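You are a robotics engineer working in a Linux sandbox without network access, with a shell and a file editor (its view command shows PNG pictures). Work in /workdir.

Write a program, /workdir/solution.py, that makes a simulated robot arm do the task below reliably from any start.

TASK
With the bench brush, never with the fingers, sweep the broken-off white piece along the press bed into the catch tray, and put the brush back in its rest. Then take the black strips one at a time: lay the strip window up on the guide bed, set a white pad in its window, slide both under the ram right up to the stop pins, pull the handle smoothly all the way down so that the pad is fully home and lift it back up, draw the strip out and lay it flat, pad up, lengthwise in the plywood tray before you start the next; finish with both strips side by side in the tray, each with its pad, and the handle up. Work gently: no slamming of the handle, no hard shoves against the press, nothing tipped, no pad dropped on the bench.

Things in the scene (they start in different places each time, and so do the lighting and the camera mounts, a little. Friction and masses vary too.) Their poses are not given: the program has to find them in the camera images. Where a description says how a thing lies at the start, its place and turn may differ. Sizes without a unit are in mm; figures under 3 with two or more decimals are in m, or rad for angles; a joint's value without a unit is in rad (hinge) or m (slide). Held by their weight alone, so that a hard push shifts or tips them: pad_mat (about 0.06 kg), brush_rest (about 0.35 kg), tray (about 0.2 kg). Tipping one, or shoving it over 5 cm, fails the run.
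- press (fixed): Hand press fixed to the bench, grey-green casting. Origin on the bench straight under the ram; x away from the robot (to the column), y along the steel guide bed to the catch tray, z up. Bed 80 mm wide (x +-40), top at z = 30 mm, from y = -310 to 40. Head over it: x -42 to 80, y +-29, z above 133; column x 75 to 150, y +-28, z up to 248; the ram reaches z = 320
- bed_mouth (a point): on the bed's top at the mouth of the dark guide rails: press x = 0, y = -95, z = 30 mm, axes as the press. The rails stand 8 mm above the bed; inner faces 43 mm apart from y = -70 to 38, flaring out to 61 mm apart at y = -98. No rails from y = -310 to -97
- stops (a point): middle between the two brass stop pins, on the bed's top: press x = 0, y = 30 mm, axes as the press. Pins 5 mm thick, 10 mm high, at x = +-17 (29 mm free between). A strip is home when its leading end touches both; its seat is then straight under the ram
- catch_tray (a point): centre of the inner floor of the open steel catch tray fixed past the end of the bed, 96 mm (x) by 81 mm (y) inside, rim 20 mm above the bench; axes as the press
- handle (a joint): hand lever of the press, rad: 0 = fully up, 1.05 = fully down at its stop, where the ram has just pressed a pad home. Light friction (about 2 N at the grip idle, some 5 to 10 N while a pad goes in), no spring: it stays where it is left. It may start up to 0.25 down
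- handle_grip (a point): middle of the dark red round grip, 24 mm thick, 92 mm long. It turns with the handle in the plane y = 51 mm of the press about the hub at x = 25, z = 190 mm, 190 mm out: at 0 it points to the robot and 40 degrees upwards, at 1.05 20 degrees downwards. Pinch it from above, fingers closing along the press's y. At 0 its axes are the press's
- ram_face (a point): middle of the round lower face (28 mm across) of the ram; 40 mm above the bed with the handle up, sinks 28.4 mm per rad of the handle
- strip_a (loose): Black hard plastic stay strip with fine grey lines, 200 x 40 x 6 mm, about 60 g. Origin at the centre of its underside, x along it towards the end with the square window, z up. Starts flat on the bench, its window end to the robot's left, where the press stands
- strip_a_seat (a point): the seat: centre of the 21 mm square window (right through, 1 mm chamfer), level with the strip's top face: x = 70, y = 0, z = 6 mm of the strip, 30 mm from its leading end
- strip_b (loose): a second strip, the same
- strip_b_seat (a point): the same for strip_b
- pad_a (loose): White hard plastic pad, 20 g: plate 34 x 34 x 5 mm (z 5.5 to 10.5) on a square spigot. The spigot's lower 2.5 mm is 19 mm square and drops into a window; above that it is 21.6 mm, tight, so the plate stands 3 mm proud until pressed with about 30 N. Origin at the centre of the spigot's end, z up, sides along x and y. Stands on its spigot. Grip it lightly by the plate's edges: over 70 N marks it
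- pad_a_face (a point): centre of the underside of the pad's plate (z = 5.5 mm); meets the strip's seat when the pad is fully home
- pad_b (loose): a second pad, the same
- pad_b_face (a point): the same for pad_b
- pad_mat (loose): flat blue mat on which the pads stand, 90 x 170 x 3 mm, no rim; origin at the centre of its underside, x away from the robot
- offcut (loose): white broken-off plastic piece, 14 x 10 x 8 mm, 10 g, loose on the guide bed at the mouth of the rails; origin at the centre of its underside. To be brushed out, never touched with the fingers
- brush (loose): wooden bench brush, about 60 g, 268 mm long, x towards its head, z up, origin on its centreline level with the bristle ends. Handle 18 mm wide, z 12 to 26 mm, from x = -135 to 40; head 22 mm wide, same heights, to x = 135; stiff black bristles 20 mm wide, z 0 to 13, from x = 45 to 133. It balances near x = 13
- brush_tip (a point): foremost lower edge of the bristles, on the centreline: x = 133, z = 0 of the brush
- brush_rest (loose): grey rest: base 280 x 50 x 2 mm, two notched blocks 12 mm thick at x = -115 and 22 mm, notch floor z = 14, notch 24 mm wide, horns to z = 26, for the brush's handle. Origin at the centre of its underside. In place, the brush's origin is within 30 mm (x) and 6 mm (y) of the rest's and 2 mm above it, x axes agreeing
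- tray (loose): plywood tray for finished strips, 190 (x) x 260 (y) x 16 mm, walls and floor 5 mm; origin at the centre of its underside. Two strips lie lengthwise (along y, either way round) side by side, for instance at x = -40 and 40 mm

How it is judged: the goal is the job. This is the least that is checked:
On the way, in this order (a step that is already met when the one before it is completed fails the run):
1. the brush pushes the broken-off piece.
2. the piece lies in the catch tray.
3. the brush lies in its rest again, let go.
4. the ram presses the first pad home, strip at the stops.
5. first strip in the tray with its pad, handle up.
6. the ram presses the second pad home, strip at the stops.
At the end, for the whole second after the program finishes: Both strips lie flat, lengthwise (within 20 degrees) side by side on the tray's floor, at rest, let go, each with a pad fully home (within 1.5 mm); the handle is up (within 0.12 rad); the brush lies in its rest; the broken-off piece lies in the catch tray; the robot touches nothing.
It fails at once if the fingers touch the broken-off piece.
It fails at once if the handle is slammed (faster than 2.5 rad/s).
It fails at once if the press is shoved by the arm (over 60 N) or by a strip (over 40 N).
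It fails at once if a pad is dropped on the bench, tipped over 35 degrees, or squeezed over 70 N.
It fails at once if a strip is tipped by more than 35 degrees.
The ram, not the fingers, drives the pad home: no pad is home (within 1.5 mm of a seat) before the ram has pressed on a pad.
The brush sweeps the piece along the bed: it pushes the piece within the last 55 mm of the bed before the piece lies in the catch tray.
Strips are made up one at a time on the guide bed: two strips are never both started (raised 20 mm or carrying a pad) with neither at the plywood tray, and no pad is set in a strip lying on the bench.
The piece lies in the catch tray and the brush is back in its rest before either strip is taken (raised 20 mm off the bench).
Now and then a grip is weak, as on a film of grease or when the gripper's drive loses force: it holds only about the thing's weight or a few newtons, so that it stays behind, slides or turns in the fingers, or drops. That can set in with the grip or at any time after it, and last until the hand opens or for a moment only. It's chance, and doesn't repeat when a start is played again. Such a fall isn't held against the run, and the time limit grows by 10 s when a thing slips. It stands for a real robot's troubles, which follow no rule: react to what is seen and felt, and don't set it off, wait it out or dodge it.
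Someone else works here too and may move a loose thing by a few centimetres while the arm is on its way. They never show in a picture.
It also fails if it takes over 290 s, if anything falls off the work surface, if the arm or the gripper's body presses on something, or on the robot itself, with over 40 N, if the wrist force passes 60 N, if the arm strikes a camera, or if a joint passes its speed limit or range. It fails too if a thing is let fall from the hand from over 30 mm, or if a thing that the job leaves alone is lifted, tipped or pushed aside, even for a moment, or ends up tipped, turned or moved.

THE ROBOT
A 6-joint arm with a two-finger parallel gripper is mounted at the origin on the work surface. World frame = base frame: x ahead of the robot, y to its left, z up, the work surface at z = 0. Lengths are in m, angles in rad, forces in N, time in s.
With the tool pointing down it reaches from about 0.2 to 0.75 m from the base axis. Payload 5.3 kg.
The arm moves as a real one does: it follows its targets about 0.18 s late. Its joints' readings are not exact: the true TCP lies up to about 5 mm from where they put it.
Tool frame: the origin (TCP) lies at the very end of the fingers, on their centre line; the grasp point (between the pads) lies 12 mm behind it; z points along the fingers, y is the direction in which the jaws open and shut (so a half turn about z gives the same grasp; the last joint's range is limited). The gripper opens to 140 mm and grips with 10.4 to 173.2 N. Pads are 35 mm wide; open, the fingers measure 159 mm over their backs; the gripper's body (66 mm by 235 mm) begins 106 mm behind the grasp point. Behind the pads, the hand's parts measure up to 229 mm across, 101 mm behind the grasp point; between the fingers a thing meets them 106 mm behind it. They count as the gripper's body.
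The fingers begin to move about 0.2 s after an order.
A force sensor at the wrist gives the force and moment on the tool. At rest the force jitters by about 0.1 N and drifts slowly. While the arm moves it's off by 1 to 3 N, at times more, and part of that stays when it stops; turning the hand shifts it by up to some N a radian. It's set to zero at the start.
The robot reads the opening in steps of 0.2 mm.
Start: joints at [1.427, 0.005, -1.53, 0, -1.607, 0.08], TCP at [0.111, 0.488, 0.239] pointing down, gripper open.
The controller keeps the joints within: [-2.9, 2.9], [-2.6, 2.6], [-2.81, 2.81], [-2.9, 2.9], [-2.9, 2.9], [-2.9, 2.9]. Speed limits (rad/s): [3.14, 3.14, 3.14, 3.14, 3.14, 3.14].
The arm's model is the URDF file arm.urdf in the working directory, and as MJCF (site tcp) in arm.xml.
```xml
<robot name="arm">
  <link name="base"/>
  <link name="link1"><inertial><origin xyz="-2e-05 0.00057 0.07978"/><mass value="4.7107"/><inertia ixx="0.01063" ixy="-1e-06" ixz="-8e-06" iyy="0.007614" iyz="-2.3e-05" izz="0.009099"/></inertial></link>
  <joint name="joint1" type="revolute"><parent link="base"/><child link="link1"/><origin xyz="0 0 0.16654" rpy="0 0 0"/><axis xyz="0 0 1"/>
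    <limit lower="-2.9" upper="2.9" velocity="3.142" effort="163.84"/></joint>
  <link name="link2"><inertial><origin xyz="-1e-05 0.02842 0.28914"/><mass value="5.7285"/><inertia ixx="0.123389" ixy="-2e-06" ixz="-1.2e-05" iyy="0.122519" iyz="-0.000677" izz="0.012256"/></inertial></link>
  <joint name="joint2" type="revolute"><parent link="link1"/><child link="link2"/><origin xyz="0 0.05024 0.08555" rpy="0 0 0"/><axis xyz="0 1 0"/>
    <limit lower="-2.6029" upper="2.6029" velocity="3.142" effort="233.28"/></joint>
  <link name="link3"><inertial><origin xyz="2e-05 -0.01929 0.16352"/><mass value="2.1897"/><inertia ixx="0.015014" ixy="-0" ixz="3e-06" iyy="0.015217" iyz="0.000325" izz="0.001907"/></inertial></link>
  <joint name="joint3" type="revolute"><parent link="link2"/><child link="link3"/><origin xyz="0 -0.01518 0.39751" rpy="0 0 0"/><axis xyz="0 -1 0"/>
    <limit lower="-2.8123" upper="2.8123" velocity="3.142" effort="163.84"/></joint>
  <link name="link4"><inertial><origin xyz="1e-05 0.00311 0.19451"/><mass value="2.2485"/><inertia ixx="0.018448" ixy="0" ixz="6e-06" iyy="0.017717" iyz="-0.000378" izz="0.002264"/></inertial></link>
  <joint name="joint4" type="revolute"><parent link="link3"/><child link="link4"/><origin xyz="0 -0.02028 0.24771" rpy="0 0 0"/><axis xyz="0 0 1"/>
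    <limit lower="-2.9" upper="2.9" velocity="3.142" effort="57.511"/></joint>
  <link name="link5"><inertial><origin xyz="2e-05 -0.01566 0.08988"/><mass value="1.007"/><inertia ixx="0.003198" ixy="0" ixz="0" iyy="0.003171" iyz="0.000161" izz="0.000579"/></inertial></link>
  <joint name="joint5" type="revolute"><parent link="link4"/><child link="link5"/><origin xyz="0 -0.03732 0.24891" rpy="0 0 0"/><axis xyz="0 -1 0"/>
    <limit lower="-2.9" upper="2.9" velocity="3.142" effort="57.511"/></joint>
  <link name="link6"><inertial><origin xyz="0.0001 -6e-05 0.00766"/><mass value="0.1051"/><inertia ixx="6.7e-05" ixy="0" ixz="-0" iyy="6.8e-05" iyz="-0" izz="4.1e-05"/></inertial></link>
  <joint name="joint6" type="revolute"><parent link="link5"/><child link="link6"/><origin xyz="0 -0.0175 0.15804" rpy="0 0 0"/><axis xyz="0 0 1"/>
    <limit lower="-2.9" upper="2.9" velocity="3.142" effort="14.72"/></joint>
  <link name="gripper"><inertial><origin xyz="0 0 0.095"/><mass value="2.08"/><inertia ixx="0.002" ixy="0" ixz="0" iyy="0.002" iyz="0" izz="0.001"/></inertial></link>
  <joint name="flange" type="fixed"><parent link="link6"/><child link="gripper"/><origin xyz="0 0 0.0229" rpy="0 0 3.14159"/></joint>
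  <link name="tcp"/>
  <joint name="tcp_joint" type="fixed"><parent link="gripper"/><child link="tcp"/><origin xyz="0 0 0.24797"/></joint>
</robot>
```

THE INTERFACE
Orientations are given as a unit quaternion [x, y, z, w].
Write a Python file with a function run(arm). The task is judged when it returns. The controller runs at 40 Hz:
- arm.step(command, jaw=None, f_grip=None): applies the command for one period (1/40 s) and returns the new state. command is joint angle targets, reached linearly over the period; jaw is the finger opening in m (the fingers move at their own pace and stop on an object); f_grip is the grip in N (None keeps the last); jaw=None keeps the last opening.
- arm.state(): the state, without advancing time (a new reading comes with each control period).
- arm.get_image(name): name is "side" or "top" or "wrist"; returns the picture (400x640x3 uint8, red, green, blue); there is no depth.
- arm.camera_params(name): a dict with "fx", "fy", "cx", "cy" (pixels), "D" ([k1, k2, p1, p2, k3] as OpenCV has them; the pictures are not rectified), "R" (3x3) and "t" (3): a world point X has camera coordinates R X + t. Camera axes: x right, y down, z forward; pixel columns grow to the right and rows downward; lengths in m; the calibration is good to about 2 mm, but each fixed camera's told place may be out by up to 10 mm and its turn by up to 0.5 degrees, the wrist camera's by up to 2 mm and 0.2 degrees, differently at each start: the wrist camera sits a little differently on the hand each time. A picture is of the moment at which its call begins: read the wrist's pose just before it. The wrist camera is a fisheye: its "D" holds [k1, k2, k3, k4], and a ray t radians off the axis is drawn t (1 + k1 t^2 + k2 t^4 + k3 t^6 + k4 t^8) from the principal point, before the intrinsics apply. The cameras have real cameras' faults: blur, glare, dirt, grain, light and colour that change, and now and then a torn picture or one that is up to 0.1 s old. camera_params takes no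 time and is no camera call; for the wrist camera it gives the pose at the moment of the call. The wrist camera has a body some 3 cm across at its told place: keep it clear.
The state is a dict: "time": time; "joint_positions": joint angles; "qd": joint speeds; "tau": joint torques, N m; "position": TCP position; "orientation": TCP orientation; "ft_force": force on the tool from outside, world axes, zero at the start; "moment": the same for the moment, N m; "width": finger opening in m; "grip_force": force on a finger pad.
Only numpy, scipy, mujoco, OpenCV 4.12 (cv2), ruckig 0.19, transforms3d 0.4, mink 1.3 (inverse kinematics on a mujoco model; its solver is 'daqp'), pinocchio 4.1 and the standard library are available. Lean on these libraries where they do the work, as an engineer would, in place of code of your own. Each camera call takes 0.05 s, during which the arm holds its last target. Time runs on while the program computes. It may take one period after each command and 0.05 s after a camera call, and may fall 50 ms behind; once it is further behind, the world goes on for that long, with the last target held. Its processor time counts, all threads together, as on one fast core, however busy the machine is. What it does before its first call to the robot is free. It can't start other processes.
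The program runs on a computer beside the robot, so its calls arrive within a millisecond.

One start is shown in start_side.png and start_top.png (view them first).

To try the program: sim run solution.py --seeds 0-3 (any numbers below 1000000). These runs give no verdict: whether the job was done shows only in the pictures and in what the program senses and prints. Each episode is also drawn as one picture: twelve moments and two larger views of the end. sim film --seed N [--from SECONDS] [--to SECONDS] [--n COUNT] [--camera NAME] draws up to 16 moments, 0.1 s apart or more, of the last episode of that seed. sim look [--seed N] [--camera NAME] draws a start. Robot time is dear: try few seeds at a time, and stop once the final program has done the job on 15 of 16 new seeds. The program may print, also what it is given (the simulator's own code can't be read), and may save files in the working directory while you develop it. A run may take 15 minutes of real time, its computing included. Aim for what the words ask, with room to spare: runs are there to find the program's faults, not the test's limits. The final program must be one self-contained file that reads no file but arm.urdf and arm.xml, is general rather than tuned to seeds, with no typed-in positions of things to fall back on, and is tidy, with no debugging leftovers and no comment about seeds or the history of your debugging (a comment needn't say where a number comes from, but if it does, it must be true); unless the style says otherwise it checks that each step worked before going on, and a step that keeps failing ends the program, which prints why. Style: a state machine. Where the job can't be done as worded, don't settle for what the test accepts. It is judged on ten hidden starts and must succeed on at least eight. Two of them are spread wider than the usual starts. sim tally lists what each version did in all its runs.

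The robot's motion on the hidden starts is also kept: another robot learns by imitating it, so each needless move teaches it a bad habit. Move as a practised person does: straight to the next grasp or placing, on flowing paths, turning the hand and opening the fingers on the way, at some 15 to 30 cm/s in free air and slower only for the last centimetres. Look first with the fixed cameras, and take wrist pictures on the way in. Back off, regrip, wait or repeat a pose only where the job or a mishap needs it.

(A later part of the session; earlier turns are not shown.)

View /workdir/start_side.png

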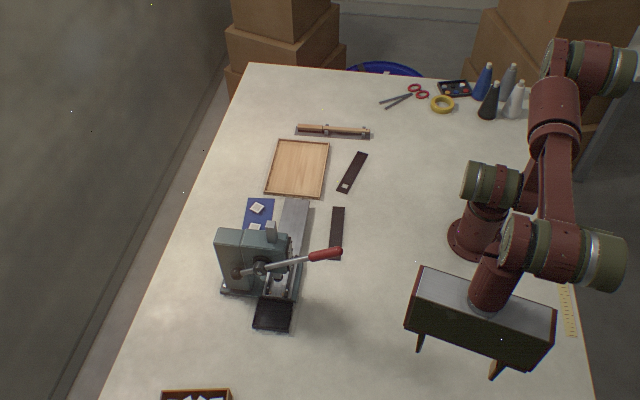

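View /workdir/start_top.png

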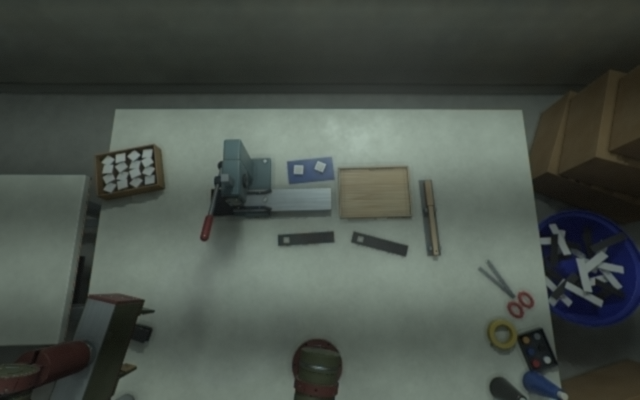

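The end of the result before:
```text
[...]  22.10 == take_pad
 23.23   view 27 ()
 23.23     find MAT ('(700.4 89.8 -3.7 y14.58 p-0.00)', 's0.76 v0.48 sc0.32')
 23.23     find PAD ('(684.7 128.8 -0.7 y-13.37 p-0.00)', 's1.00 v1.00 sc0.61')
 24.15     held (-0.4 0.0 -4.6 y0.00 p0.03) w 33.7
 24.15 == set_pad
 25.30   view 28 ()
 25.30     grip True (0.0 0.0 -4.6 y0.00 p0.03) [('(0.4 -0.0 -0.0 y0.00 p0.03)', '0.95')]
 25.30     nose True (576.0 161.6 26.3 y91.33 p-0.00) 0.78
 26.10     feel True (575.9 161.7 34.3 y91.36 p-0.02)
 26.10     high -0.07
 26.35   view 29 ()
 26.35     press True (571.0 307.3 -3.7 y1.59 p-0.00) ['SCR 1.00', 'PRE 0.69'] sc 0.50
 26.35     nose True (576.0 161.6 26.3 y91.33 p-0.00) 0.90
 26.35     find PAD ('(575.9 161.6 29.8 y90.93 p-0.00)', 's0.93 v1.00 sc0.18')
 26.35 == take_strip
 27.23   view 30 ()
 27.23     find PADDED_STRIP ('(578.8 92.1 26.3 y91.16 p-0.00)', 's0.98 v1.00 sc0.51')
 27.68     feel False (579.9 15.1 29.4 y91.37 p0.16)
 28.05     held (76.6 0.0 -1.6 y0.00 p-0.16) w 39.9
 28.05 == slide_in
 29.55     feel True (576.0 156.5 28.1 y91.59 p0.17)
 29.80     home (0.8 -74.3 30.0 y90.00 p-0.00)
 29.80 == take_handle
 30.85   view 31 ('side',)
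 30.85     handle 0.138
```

```bash
cd /workdir && python dev/mv.py 6:22 6:24 6:26 6:30 7:14 7:16 7:97 7:100 7:124 7:125 7:133 3:29; python dev/tk.py 8 21.0 22.0 2; python dev/tk.py 8 27.3 29.7 2
```

View /workdir/pics/a.png

```text
21.00 lay_stri [575.4  86.5  45.7] [91.1  0.1] err [ -4.8 -11.6   0.9] F [ 0.4  0.5 -0.1] w 39.9 g 14.2
21.05 lay_stri [576.8  90.0  43.3] [91.3  0.1] err [-3.1 -8.1  2.8] F [ 0.8  2.2 -0.1] w 39.9 g 14.2
21.10 lay_stri [577.5  91.5  39.9] [91.3  0.1] err [-2.4 -4.9  4.4] F [1.3 2.4 0.2] w 39.9 g 14.2
21.15 lay_stri [577.7  92.0  36.5] [91.3  0.1] err [-3.2 -2.8  4.7] F [-1.9  0.5 -1.8] w 39.9 g 14.2
21.20 lay_stri [577.7  92.0  33.7] [91.3  0.1] err [-1.8 -1.2  4.6] F [ 0.1  0.4 -1.5] w 39.9 g 14.2
21.25 lay_stri [577.7  92.0  32.3] [91.3  0.1] err [ 0.2 -0.3  3.8] F [ 1.5  0.2 -0.7] w 39.9 g 14.2
21.30 lay_stri [577.7  92.0  31.8] [91.3  0.1] err [ 0.8 -0.0  2.3] F [ 0.7  0.5 -1.4] w 39.9 g 14.2
21.35 lay_stri [577.7  92.0  31.4] [91.3  0.1] err [ 0.6 -0.1  1.1] F [ 0.1  0.4 -1.6] w 39.9 g 14.2
21.40 lay_stri [577.7  92.0  31.0] [91.3  0.1] err [ 0.4 -0.1  0.6] F [ 0.2  0.1 -1.0] w 39.9 g 14.2
21.45 lay_stri [577.7  92.0  30.6] [91.3  0.1] err [ 0.2 -0.2  0.3] F [ 0.2  0.1 -1.0] w 39.9 g 14.2
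21.50 lay_stri [577.7  92.0  30.2] [91.3  0.1] err [ 0.1 -0.2  0.2] F [ 0.2 -0.2 -1.0] w 39.9 g 14.2
21.55 lay_stri [577.7  92.0  29.8] [91.3  0.1] err [-0.0 -0.2  0.2] F [ 0.2  0.0 -0.8] w 39.9 g 14.2
21.60 lay_stri [577.7  92.0  29.4] [91.3  0.1] err [-0.1 -0.2  0.2] F [-0.0 -0.1 -0.9] w 39.9 g 14.2
21.65 lay_stri [577.7  92.0  29.0] [91.3  0.1] err [-0.1 -0.2  0.2] F [ 0.1  0.1 -0.9] w 39.9 g 14.2
21.70 lay_stri [577.7  92.0  28.6] [91.3  0.1] err [-0.1 -0.2  0.4] F [-0.5  0.0  1.5] w 39.9 g 14.2
21.75 lay_stri [577.7  92.0  28.2] [91.3  0.1] err [-0.1 -0.2  0.5] F [-0.5 -0.1  1.5] w 39.9 g 14.2
21.80 lay_stri [577.7  92.0  27.8] [91.3  0.1] err [-0.1 -0.3  0.6] F [-0.6 -0.1  1.6] w 39.9 g 14.2
21.85 lay_stri [577.7  92.0  27.4] [91.3  0.1] err [-0.0 -0.3  0.7] F [-0.2 -0.2  6.1] w 39.9 g 15.9
21.90 lay_stri [577.6  91.8  28.1] [91.3  0.1] err [ 0.2  0.1 -0.0] F [0.4 0.1 7.5] w 39.9 g 15.5
21.95 lay_stri [577.6  91.8  28.1] [91.3  0.1] err [0.3 0.1 0.0] F [ 0.3 -0.1  7.1] w 39.9 g 14.5
22.00 lay_stri [577.6  91.8  28.1] [91.3  0.1] err [0.3 0.1 0.0] F [0.3 0.0 7.0] w 39.9 g 14.2
27.30 take_str [579.4  16.7  41.8] [91.3 -0.0] err [-0.1 -0.0 -0.5] F [ 0.9 -0.8 -0.4] w 56.1 g 0.0
27.35 take_str [579.4  16.7  40.1] [91.3  0.0] err [ 0.2 -1.3  1.3] F [ 0.3 -0.7 -0.0] w 56.1 g 0.0
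27.40 take_str [579.4  16.7  37.1] [91.3  0.0] err [ 0.5 -1.6  3.8] F [ 0.4 -0.3  0.5] w 56.1 g 0.0
27.45 take_str [579.4  16.7  33.7] [91.3  0.0] err [ 0.9 -1.5  6.1] F [0.2 0.2 0.3] w 56.1 g 0.0
27.50 take_str [579.4  16.7  30.6] [91.3  0.0] err [ 1.3 -1.5  7.1] F [0.5 0.2 0.9] w 56.1 g 0.0
27.55 take_str [579.4  16.7  28.5] [91.3  0.0] err [ 1.3 -1.5  6.3] F [0.5 0.0 0.3] w 56.1 g 0.0
27.60 take_str [579.4  16.7  27.7] [91.3  0.0] err [ 1.0 -1.5  4.3] F [ 0.3 -0.3 -0.9] w 56.1 g 0.0
27.65 take_str [579.4  16.7  27.5] [91.3  0.0] err [ 0.6 -1.6  2.5] F [-0.2  0.0 -0.7] w 56.1 g 0.0
27.70 take_str [579.4  16.7  27.5] [91.3  0.0] err [ 0.4 -1.6  1.4] F [ 0.1 -0.0 -0.4] w 56.1 g 0.0
27.75 take_str [579.4  16.7  27.5] [91.3  0.0] err [ 0.4 -1.6  0.9] F [ 0.1  0.2 -0.2] w 56.1 g 0.0
27.80 take_str [579.4  16.7  27.5] [91.3  0.0] err [ 0.4 -1.6  0.6] F [0.4 0.2 3.9] w 56.1 g 2.4
27.85 take_str [579.4  16.7  27.5] [91.3  0.0] err [ 0.4 -1.6  0.6] F [-0.2  0.2  6.6] w 56.1 g 3.4
27.90 take_str [579.4  16.7  27.5] [91.3  0.0] err [ 0.1 -1.6  0.6] F [-10.9  -0.3  13.5] w 53.9 g 7.0
27.95 take_str [579.4  16.7  27.5] [91.3  0.0] err [ 0.2 -1.6  0.5] F [-9.2 -0.3 11.7] w 44.0 g 6.2
28.00 take_str [579.4  16.7  27.5] [91.3  0.0] err [ 0.3 -1.6  0.6] F [-1.3 -0.3  6.4] w 39.9 g 17.3
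28.05 take_str [579.4  16.7  27.5] [91.3  0.0] err [ 0.3 -1.6  0.6] F [-1.2 -0.1  6.6] w 39.9 g 17.6
28.10 slide_in [579.3  16.8  27.7] [91.4  0.0] err [ 0.4 -1.7  0.5] F [-1.3 -0.4  6.6] w 39.9 g 17.6
28.15 slide_in [579.2  17.9  28.4] [91.5  0.1] err [ 0.5 -2.8 -0.2] F [-1.4 -0.2  6.5] w 39.9 g 17.6
28.20 slide_in [579.0  20.6  29.0] [91.6  0.2] err [ 0.8 -5.0 -0.9] F [ 0.8 -6.4  5.2] w 39.9 g 17.8
28.25 slide_in [578.8  25.4  29.1] [91.6  0.2] err [ 0.9 -7.5 -1.0] F [ 0.0 -6.1  5.1] w 39.9 g 17.9
28.30 slide_in [578.6  31.4  29.1] [91.6  0.2] err [ 0.9 -9.7 -1.0] F [ 0.2 -6.0  5.1] w 39.9 g 17.9
28.35 slide_in [578.5  37.9  29.1] [91.6  0.2] err [  0.8 -11.0  -1.0] F [ 0.7 -5.1  4.8] w 39.9 g 17.9
28.40 slide_in [578.3  44.4  29.1] [91.6  0.2] err [  0.5 -11.4  -0.9] F [ 1.0 -1.6  0.5] w 39.9 g 15.8
28.45 slide_in [578.1  50.9  29.0] [91.6  0.2] err [ -0.2 -11.1  -0.5] F [-0.2  0.1 -1.4] w 39.9 g 15.0
28.50 slide_in [578.0  57.4  28.9] [91.6  0.2] err [ -0.3 -10.6   0.4] F [-0.1  0.5 -1.7] w 39.9 g 15.0
28.55 slide_in [577.8  63.9  28.8] [91.6  0.2] err [  0.0 -10.1   1.2] F [ 0.8  0.0 -1.4] w 39.9 g 15.0
28.60 slide_in [577.7  70.4  28.6] [91.6  0.2] err [ 0.2 -9.8  1.6] F [ 0.7  0.2 -1.0] w 39.9 g 15.0
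28.65 slide_in [577.5  76.9  28.5] [91.6  0.2] err [ 0.4 -9.5  1.8] F [ 0.7  0.1 -0.9] w 39.9 g 15.0
28.70 slide_in [577.4  83.4  28.4] [91.6  0.2] err [ 0.5 -9.4  1.8] F [-0.1 -0.3 -0.9] w 39.9 g 15.0
28.75 slide_in [577.2  89.9  28.3] [91.6  0.2] err [ 0.5 -9.4  1.6] F [ 0.0 -1.3 -1.0] w 39.9 g 15.0
28.80 slide_in [577.0  96.4  28.2] [91.6  0.2] err [ 0.5 -9.4  1.5] F [-0.2 -0.7 -0.4] w 39.9 g 15.0
28.85 slide_in [576.9 102.9  28.1] [91.6  0.2] err [ 0.5 -9.5  1.3] F [ 0.2  0.0 -0.6] w 39.9 g 15.0
28.90 slide_in [576.7 109.4  28.0] [91.6  0.2] err [ 0.4 -9.6  1.1] F [ 1.3 -0.5 -1.4] w 39.9 g 15.0
28.95 slide_in [576.6 115.9  27.9] [91.6  0.2] err [ 0.4 -9.7  1.0] F [ 0.9 -0.2 -0.5] w 39.9 g 15.0
29.00 slide_in [576.4 122.4  27.8] [91.6  0.2] err [ 0.4 -9.8  0.8] F [ 0.9  0.1 -0.6] w 39.9 g 15.0
29.05 slide_in [576.3 128.9  27.7] [91.6  0.2] err [ 0.4 -9.9  0.7] F [ 1.1 -1.1 -1.3] w 39.9 g 15.0
29.10 slide_in [576.1 135.4  27.5] [91.6  0.2] err [  0.4 -10.0   0.6] F [ 0.3  0.1 -1.1] w 39.9 g 15.0
29.15 slide_in [576.0 141.8  27.5] [91.6  0.2] err [  0.4 -10.2   0.7] F [-0.0 -1.9  2.0] w 39.9 g 16.1
29.20 slide_in [575.8 147.6  27.4] [91.6  0.2] err [ 0.5 -9.7  0.7] F [-0.5 -1.0  2.6] w 39.9 g 16.5
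29.25 slide_in [575.7 151.9  27.4] [91.6  0.2] err [ 0.5 -8.0  0.7] F [-0.0 -2.4  3.4] w 39.9 g 16.9
29.30 slide_in [575.6 154.4  27.4] [91.6  0.2] err [ 0.5 -5.5  0.7] F [ 0.5 -1.8  4.0] w 39.9 g 17.4
29.35 slide_in [575.6 155.5  27.4] [91.6  0.2] err [ 0.5 -3.1  0.7] F [ 0.7 -2.5  4.6] w 39.9 g 17.8
29.40 slide_in [575.6 156.0  27.4] [91.6  0.2] err [ 0.4 -1.6  0.7] F [ 0.1 -4.4  5.6] w 39.9 g 18.2
29.45 slide_in [575.6 156.5  27.4] [91.6  0.2] err [ 0.4 -1.0  0.7] F [ 0.2 -4.6  5.9] w 39.9 g 18.2
29.50 slide_in [575.6 156.9  27.4] [91.6  0.2] err [ 0.4 -0.9  0.7] F [ 0.2 -5.1  5.8] w 39.9 g 18.2
29.55 slide_in [575.6 157.4  27.4] [91.6  0.2] err [ 0.4 -0.9  0.7] F [ 0.2 -5.0  5.8] w 39.9 g 18.2
29.60 slide_in [576.0 156.5  28.1] [91.6  0.2] err [0.0 0.3 0.0] F [-0.1 -1.6  1.4] w 39.9 g 15.9
29.65 slide_in [576.0 156.5  28.1] [91.6  0.2] err [0.1 0.4 0.1] F [ 0.2 -0.2 -0.6] w 39.9 g 15.0
29.70 slide_in [576.0 156.5  28.1] [91.6  0.2] err [0.0 0.3 0.2] F [ 0.1  0.1 -0.6] w 39.9 g 15.0
```

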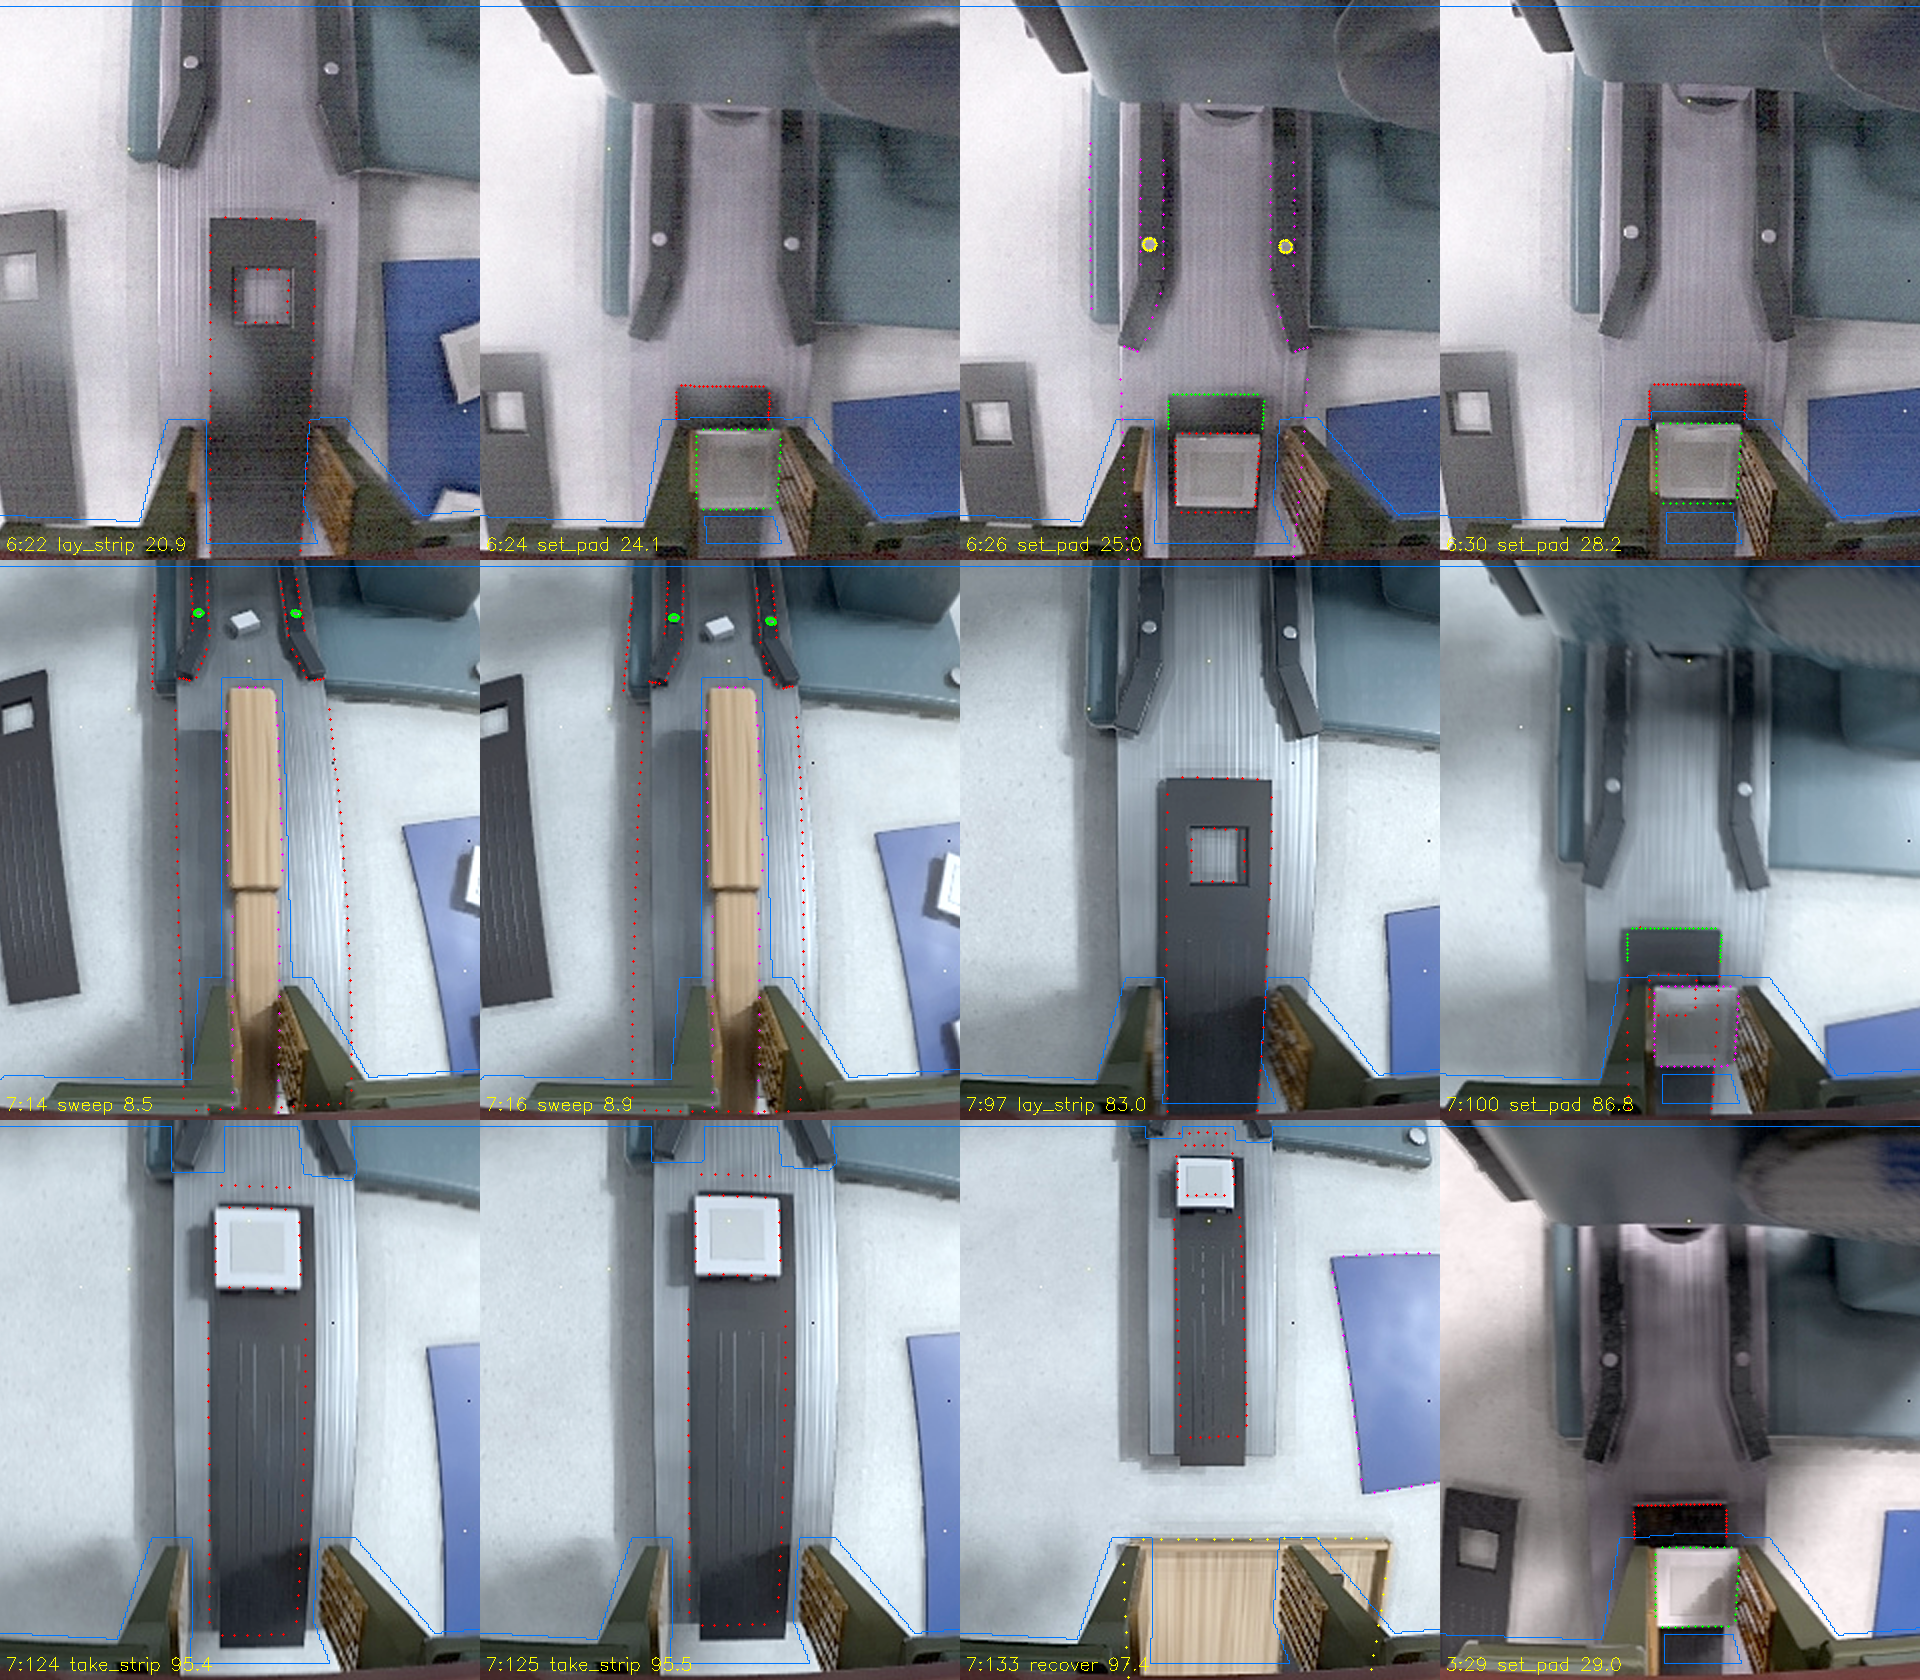

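```bash
cd /workdir && cat > /tmp/t.py <<'EOF'
exec(open('dev/off.py').read())
import re
for s in '2345678':
    L=load(s);V=L['views'];ln=L['lines']
    for i,v in enumerate(V):
        if v['state']=='lay_strip' and v['held'] is None:
            prev=V[i-1];strip=[f for f in v['fits'] if f[0]=='STRIP'][-1][1][0]
            placed=v['hand']@prev['held']
            w=mk(v);o=''
            for nm,m in(('win',Model('light',2,WINDOW,5.3)),('nose',STRIP_NOSE.about((-.085,0,0))),('winsh',Model('shade',2,WINDOW,5.3))):
                f=w.fit(m,level(placed,.0282),(.003,.003,0,0,0,0));o+=' %s %s'%(nm,np.round(between(placed,f.pose)[:2,3]*1e3,1))
            j=next(k for k in range(i,len(V)) if V[k]['state']=='set_pad' and V[k]['held'] is None and any(f[0]=='SCREWS' for f in V[k]['fits']))
            a=V[j-1];b=V[j];seat=level(placed)@frame(.07)
            g=lambda v,n:[f for f in v['fits'] if f[0]==n][-1][1][0]
            hi=[l for l in ln if 'high' in l and abs(float(l.split()[0])-b['t'])<.5][0].split()[-1]
            R=lambda A,B:np.round(between(A,B)[:2,3]*1e3,1)
            print(s,'held %.1f'%(prev['held'][0,3]*1e3),'rel',R(placed,strip),o,'| nose',R(seat@frame(.015),g(a,'STRIP_NOSE')),R(seat@frame(.015),g(b,'STRIP_NOSE')),'padheld %.1f'%(a['held'][0,3]*1e3),'hand',R(seat,b['hand']@a['held']),'pad',R(seat,g(b,'PAD')),'high',hi)
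EOF
python /tmp/t.py; python dev/tk.py 6 24.0 24.95; python dev/tk.py 3 28.9 29.6
```

```text
2 held 0.7 rel [-0.2  0.3]  win [-1.4  0.6] nose [-0.3  0. ] winsh [-1.4  0.6] | nose [-2.1  0.6] [-2.1  0.7] padheld -0.7 hand [-0.9 -0.5] pad [-0.6 -0.2] high -0.00
2 held 15.7 rel [-0.5 -0. ]  win [-0.6  0.7] nose [-0.5 -0. ] winsh [-0.6  0.7] | nose [-2.2  0.6] [-2.3  0.8] padheld -1.6 hand [-1.6 -0.4] pad [-1.1 -0.1] high -0.11
3 held 0.1 rel [-0.4 -0.3]  win [-0.5 -0.2] nose [-0.4 -0.1] winsh [-0.5 -0.2] | nose [-2.1  0.5] [-2.3  0.5] padheld -0.8 hand [ 1.2 -0.3] pad [-2.3  0.1] high 2.40
3 held 1.3 rel [-0.3  0.1]  win [-0.5 -0.3] nose [-0.3 -0.1] winsh [-0.5 -0.3] | nose [-1.9  0.5] [-2.   0.6] padheld 0.2 hand [-0.4 -0.1] pad [-0.5  0.4] high -0.04
4 held 1.6 rel [-0.5 -0.1]  win [-0.7  0.2] nose [-0.5  0.2] winsh [-0.7  0.1] | nose [-0.8  0.8] [-1.   0.8] padheld -1.1 hand [-3.3 -0.7] pad [-1.9 -0.3] high -0.04
4 held -0.1 rel [-0.9 -0.4]  win [-1.1 -0.4] nose [-1.  -0.2] winsh [-1.1 -0.4] | nose [-1.3  0.1] [-2.3 -0. ] padheld -0.2 hand [-1.9 -0.4] pad [-1.3 -0.2] high -0.06
5 held 1.4 rel [-0.2 -0.3]  win [-0.5 -0.5] nose [-0.3 -0.2] winsh [-0.5 -0.6] | nose [-1.8  0.3] [-1.6  0.3] padheld 0.1 hand [-1.2 -0.8] pad [-0.7 -0.4] high -0.08
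5 held 0.7 rel [-0.5 -0.1]  win [-2.8 -0.4] nose [-0.5 -0.1] winsh [-0.7 -0.4] | nose [-2.1  0.3] [-2.1  0.3] padheld -0.3 hand [-1.2 -0.4] pad [-1.  -0.2] high -0.10
6 held 0.5 rel [-0.7 -0.3]  win [-0.9 -0.4] nose [-0.7 -0.2] winsh [-0.8 -0.4] | nose [-1.3  0.1] [-1.9  0.1] padheld -1.2 hand [ 0.3 -0.6] pad [-2.3 -0.1] high 2.33
7 held 0.4 rel [-0.2 -0. ]  win [-0.3 -0.1] nose [-0.1  0.1] winsh [-0.3 -0.1] | nose [-0.6  0.5] [-0.3  0.6] padheld -1.0 hand [ 0.8 -0.3] pad [-0.3  0.2] high 0.99
7 held 0.5 rel [-0.7  0.1]  win [-0.8  0. ] nose [-0.7  0.1] winsh [-0.8  0. ] | nose [-1.   4.6] [-1.   4.7] padheld 0.3 hand [4.2 5.3] pad [4.2 5.3] high -0.09
8 held -0.1 rel [0.3 0.1]  win [-0.1 -0. ] nose [ 0.2 -0. ] winsh [-0. -0.] | nose [1.2 3.3] [-1.8  0.5] padheld -0.4 hand [-0.8  0.3] pad [-0.2  0.5] high -0.07
8 held 1.4 rel [-0.3  0. ]  win [-0.7  0. ] nose [-0.3 -0.3] winsh [-0.7  0.1] | nose [-1.8  0.2] [-1.9  0.3] padheld -0.8 hand [-0.4 -0.1] pad [-0.8 -0. ] high -0.17
24.02 set_pad [530.9  97.2  43.8] [90.0 -0.1] err [10.5 -3.0  4.7] F [-0.5  1.4 -0.4] w 33.7 g 20.0
24.04 set_pad [529.6  97.5  43.5] [89.7 -0.1] err [ 8.7 -2.5  4.2] F [-1.2  0.9 -0.8] w 33.7 g 20.0
24.07 set_pad [528.8  97.8  43.5] [89.6 -0.1] err [ 6.9 -2.0  3.6] F [-1.8  0.9 -0.2] w 33.7 g 20.0
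24.09 set_pad [528.3  97.9  43.5] [89.5 -0.1] err [ 5.2 -1.6  3.0] F [-1.5  0.3 -1.0] w 33.7 g 20.0
24.17 set_pad [528.1  98.0  42.7] [89.4 -0.1] err [ 2.2 -0.7  2.9] F [-1.1  0.1 -0.0] w 33.7 g 20.0
24.19 set_pad [528.1  98.0  42.0] [89.4 -0.1] err [ 1.8 -0.4  3.3] F [-1.1  0.4  0.4] w 33.7 g 20.0
24.22 set_pad [528.1  98.0  41.2] [89.4 -0.1] err [ 1.5 -0.3  3.6] F [-0.9  0.1  1.3] w 33.7 g 20.0
24.24 set_pad [528.1  98.0  40.4] [89.4 -0.1] err [ 1.3 -0.2  3.8] F [-0.7  0.1 -1.0] w 33.7 g 20.0
24.27 set_pad [528.1  98.0  39.8] [89.4 -0.1] err [ 1.3 -0.1  3.9] F [-0.2  0.1 -0.3] w 33.7 g 20.0
24.29 set_pad [528.1  98.0  39.3] [89.4 -0.1] err [ 1.3 -0.0  3.8] F [-0.1  0.0 -0.3] w 33.7 g 20.0
24.32 set_pad [528.1  98.0  39.1] [89.4 -0.1] err [1.3 0.0 3.6] F [-0.1  0.2 -0.2] w 33.7 g 20.0
24.34 set_pad [528.1  98.0  38.9] [89.4 -0.1] err [1.3 0.0 3.4] F [-0.4 -0.0  0.6] w 33.7 g 20.0
24.37 set_pad [528.1  98.0  38.8] [89.4 -0.1] err [1.3 0.1 3.2] F [ 0.1  0.2 -0.1] w 33.7 g 20.0
24.39 set_pad [528.1  98.0  38.6] [89.4 -0.1] err [1.2 0.1 2.9] F [0.1 0.1 0.0] w 33.7 g 20.0
24.42 set_pad [528.1  98.0  38.4] [89.4 -0.1] err [1.1 0.1 2.6] F [-0.3  0.1 -0.2] w 33.7 g 20.0
24.44 set_pad [528.1  98.0  38.2] [89.4 -0.1] err [1.0 0.1 2.4] F [-0.3  0.1 -0.4] w 33.7 g 20.0
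24.47 set_pad [528.1  98.0  38.1] [89.4 -0.1] err [0.8 0.1 2.1] F [-0.4 -0.0 -0.4] w 33.7 g 20.0
24.49 set_pad [528.1  98.0  37.9] [89.4 -0.1] err [0.7 0.1 1.9] F [-0.2  0.0 -0.2] w 33.7 g 20.0
24.52 set_pad [528.1  98.0  37.7] [89.4 -0.1] err [0.7 0.1 1.7] F [-0.2 -0.0 -0.2] w 33.7 g 20.0
24.54 set_pad [528.1  98.0  37.5] [89.4 -0.1] err [0.6 0.1 1.5] F [-0.3  0.0 -0.1] w 33.7 g 20.0
24.57 set_pad [528.1  98.0  37.4] [89.4 -0.1] err [0.5 0.1 1.4] F [-0.1  0.1 -0.0] w 33.7 g 20.0
24.59 set_pad [528.1  98.0  37.2] [89.4 -0.1] err [0.4 0.1 1.2] F [ 0.0  0.0 -0.1] w 33.7 g 20.0
24.62 set_pad [528.1  98.0  37.0] [89.4 -0.1] err [0.3 0.1 1.0] F [-0.2  0.6 -0.0] w 33.7 g 20.0
24.64 set_pad [528.1  98.0  36.8] [89.4 -0.1] err [0.3 0.1 1.0] F [-0.5  0.1  3.9] w 33.7 g 20.0
24.67 set_pad [528.3  98.1  37.8] [89.4 -0.1] err [ 0.1 -0.0 -0.1] F [-0.6 -0.1  6.0] w 33.7 g 20.0
24.69 set_pad [528.3  98.1  37.8] [89.4 -0.1] err [ 0.0 -0.0 -0.2] F [-0.2 -0.2  5.7] w 33.7 g 20.0
24.72 set_pad [528.3  98.1  37.8] [89.4 -0.1] err [-0.0 -0.0 -0.2] F [-0.4 -0.2  5.7] w 33.7 g 20.0
24.74 set_pad [528.3  98.1  37.8] [89.4 -0.1] err [ 0.0  0.0 -0.1] F [-0.4 -0.2  5.7] w 33.7 g 20.0
24.77 set_pad [528.3  98.1  37.8] [89.4 -0.1] err [ 0.0  0.0 -0.2] F [-0.4 -0.2  5.7] w 33.7 g 20.0
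24.79 set_pad [528.3  98.1  37.8] [89.4 -0.1] err [ 0.1 -0.0 -0.1] F [-0.4 -0.2  5.7] w 33.7 g 20.0
24.82 set_pad [528.3  98.1  37.8] [89.4 -0.1] err [ 0.0 -0.0 -0.2] F [-0.3 -0.3  5.8] w 33.7 g 20.0
24.84 set_pad [528.3  98.1  37.8] [89.4 -0.1] err [ 0.0  0.0 -0.2] F [-0.4 -0.1  5.6] w 33.7 g 20.0
24.87 set_pad [528.3  98.1  37.8] [89.4 -0.1] err [-0.1  0.0 -0.3] F [-0.6  0.3 -1.3] w 35.9 g 0.0
24.89 set_pad [528.3  98.1  37.8] [89.4 -0.1] err [ 0.0  0.0 -0.2] F [0.7 0.1 0.8] w 40.3 g 0.0
28.92 set_pad [551.0 125.0  44.0] [90.3 -0.0] err [ 8.2 -3.1  3.5] F [-2.3  0.7 -1.8] w 33.7 g 20.0
28.94 set_pad [550.3 125.1  44.0] [90.4 -0.0] err [ 6.4 -2.8  3.1] F [-2.4 -0.4 -1.3] w 33.7 g 20.0
28.97 set_pad [549.9 125.1  44.0] [90.5 -0.0] err [ 4.8 -2.5  2.6] F [-1.7 -0.2 -1.4] w 33.7 g 20.0
29.04 set_pad [549.7 125.3  43.2] [90.5 -0.0] err [ 2.1 -1.7  2.6] F [-0.5  0.0 -0.2] w 33.7 g 20.0
29.07 set_pad [549.7 125.3  42.5] [90.5 -0.0] err [ 1.6 -1.4  2.9] F [-0.6 -0.2  0.3] w 33.7 g 20.0
29.09 set_pad [549.7 125.3  41.7] [90.5 -0.0] err [ 1.4 -1.2  3.2] F [0.2 0.1 0.1] w 33.7 g 20.0
29.12 set_pad [549.7 125.3  40.9] [90.5 -0.0] err [ 1.1 -1.0  3.4] F [-0.4 -0.2 -0.7] w 33.7 g 20.0
29.14 set_pad [549.7 125.3  40.3] [90.5 -0.0] err [ 1.1 -0.7  3.6] F [-0.1  0.3 -0.6] w 33.7 g 20.0
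29.17 set_pad [549.7 125.3  39.9] [90.5 -0.0] err [ 1.1 -0.5  3.6] F [-0.0  0.2 -0.5] w 33.7 g 20.0
29.19 set_pad [549.7 125.3  39.6] [90.5 -0.0] err [ 1.1 -0.3  3.4] F [-0.2  0.3 -0.9] w 33.7 g 20.0
29.22 set_pad [549.7 125.3  39.4] [90.5 -0.0] err [ 1.1 -0.1  3.2] F [-0.0  0.0 -0.7] w 33.7 g 20.0
29.24 set_pad [549.7 125.3  39.3] [90.5 -0.0] err [1.1 0.0 3.1] F [-0.2  0.2 -0.1] w 33.7 g 20.0
29.27 set_pad [549.7 125.3  39.1] [90.5 -0.0] err [1.0 0.1 3.0] F [0.0 0.1 0.0] w 33.7 g 20.0
29.29 set_pad [549.7 125.3  38.9] [90.5 -0.0] err [1.0 0.3 2.8] F [-0.1  0.0 -0.1] w 33.7 g 20.0
29.32 set_pad [549.7 125.3  38.7] [90.5 -0.0] err [0.9 0.4 2.6] F [-0.1  0.1  0.0] w 33.7 g 20.0
29.34 set_pad [549.7 125.3  38.6] [90.5 -0.0] err [0.7 0.5 2.4] F [ 0.1 -0.4 -0.0] w 33.7 g 20.0
29.37 set_pad [549.7 125.3  38.4] [90.5 -0.0] err [0.6 0.5 2.1] F [-0.1 -0.1 -0.1] w 33.7 g 20.0
29.39 set_pad [549.7 125.3  38.2] [90.5 -0.0] err [0.5 0.6 2.0] F [-0.2  0.2  0.1] w 33.7 g 20.0
29.42 set_pad [549.7 125.3  38.0] [90.5 -0.0] err [0.4 0.7 1.7] F [0.2 0.0 0.0] w 33.7 g 20.0
29.44 set_pad [549.7 125.3  37.9] [90.5 -0.0] err [0.3 0.7 1.5] F [ 0.1  0.2 -0.2] w 33.7 g 20.0
29.47 set_pad [549.7 125.3  37.7] [90.5 -0.0] err [0.2 0.7 1.4] F [-0.1  0.2 -0.4] w 33.7 g 20.0
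29.49 set_pad [549.7 125.3  37.5] [90.5 -0.0] err [0.1 0.7 1.2] F [ 0.0  0.2 -0.3] w 33.7 g 20.0
29.52 set_pad [549.7 125.3  37.3] [90.5 -0.0] err [0.0 0.7 1.0] F [-0.2 -0.5  3.2] w 33.7 g 20.0
29.54 set_pad [549.8 126.1  38.4] [90.5 -0.1] err [ 0.1  0.0 -0.1] F [-0.4 -0.7  6.3] w 33.7 g 20.0
29.57 set_pad [549.8 126.1  38.4] [90.5 -0.1] err [ 0.1  0.0 -0.1] F [-0.2 -0.5  5.1] w 33.7 g 20.0
29.59 set_pad [549.8 126.1  38.4] [90.5 -0.1] err [ 0.0  0.0 -0.1] F [-0.1 -0.5  5.4] w 33.7 g 20.0
```

```bash
cd /workdir && cat > /tmp/t.py <<'EOF'
exec(open('dev/off.py').read())
ims=[]
for s in '2345678':
    L=load(s);V=L['views'];n=0;T=L['ticks']
    for i,v in enumerate(V):
        if v['state']=='set_pad' and v['held'] is not None and V[i-1]['state']=='take_pad' and n<2:
            n+=1;w=mk(v);w.clear[:]=1;o=''
            pose=v['hand']@v['held']
            for e in (((17,-14,10.4),(17,14,10.4),1),((-17,14,10.4),(-17,-14,10.4),1)):
                m=Model('white',2,[e]);f=w.fit(m,pose,(.003,0,0,0,0,0));o+=' %.1f'%(between(pose,f.pose)[0,3]*1e3)
            print(s,i,o)
            xs=np.arange(45,-25,-.2)*MM;ys=np.arange(25,-25,-.2)*MM
            p=w.plan('light',pose@frame(z=.0105),xs,ys)[0];p=np.uint8(255*np.clip(p/p.max(),0,1)**.7);p=cv2.cvtColor(p,cv2.COLOR_GRAY2BGR)
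            for x in(17,-17): r=int((45-x)*5);cv2.line(p,(0,r),(90,r),(0,0,255))
            cv2.putText(p,f'{s}:{i}',(5,15),0,.5,(0,255,255));ims.append(p)
ims+=[ims[0]*0]*(-len(ims)%7)
cv2.imwrite('pics/a.png',np.vstack([np.hstack(ims[i:i+7]) for i in range(0,len(ims),7)]))
EOF
python /tmp/t.py
```

View /workdir/pics/a.png

```text
2 28  1.1 -0.0
2 47  0.8 -0.2
3 29  1.1 0.0
3 35  0.3 1.3
4 28  1.2 0.8
4 47  2.2 0.5
5 28  1.6 0.3
5 45  1.1 0.3
6 24  1.2 0.3
6 30  1.9 3.2
7 84  1.3 -0.1
7 99  1.0 0.5
8 28  2.0 0.4
8 43  1.0 -0.1
```

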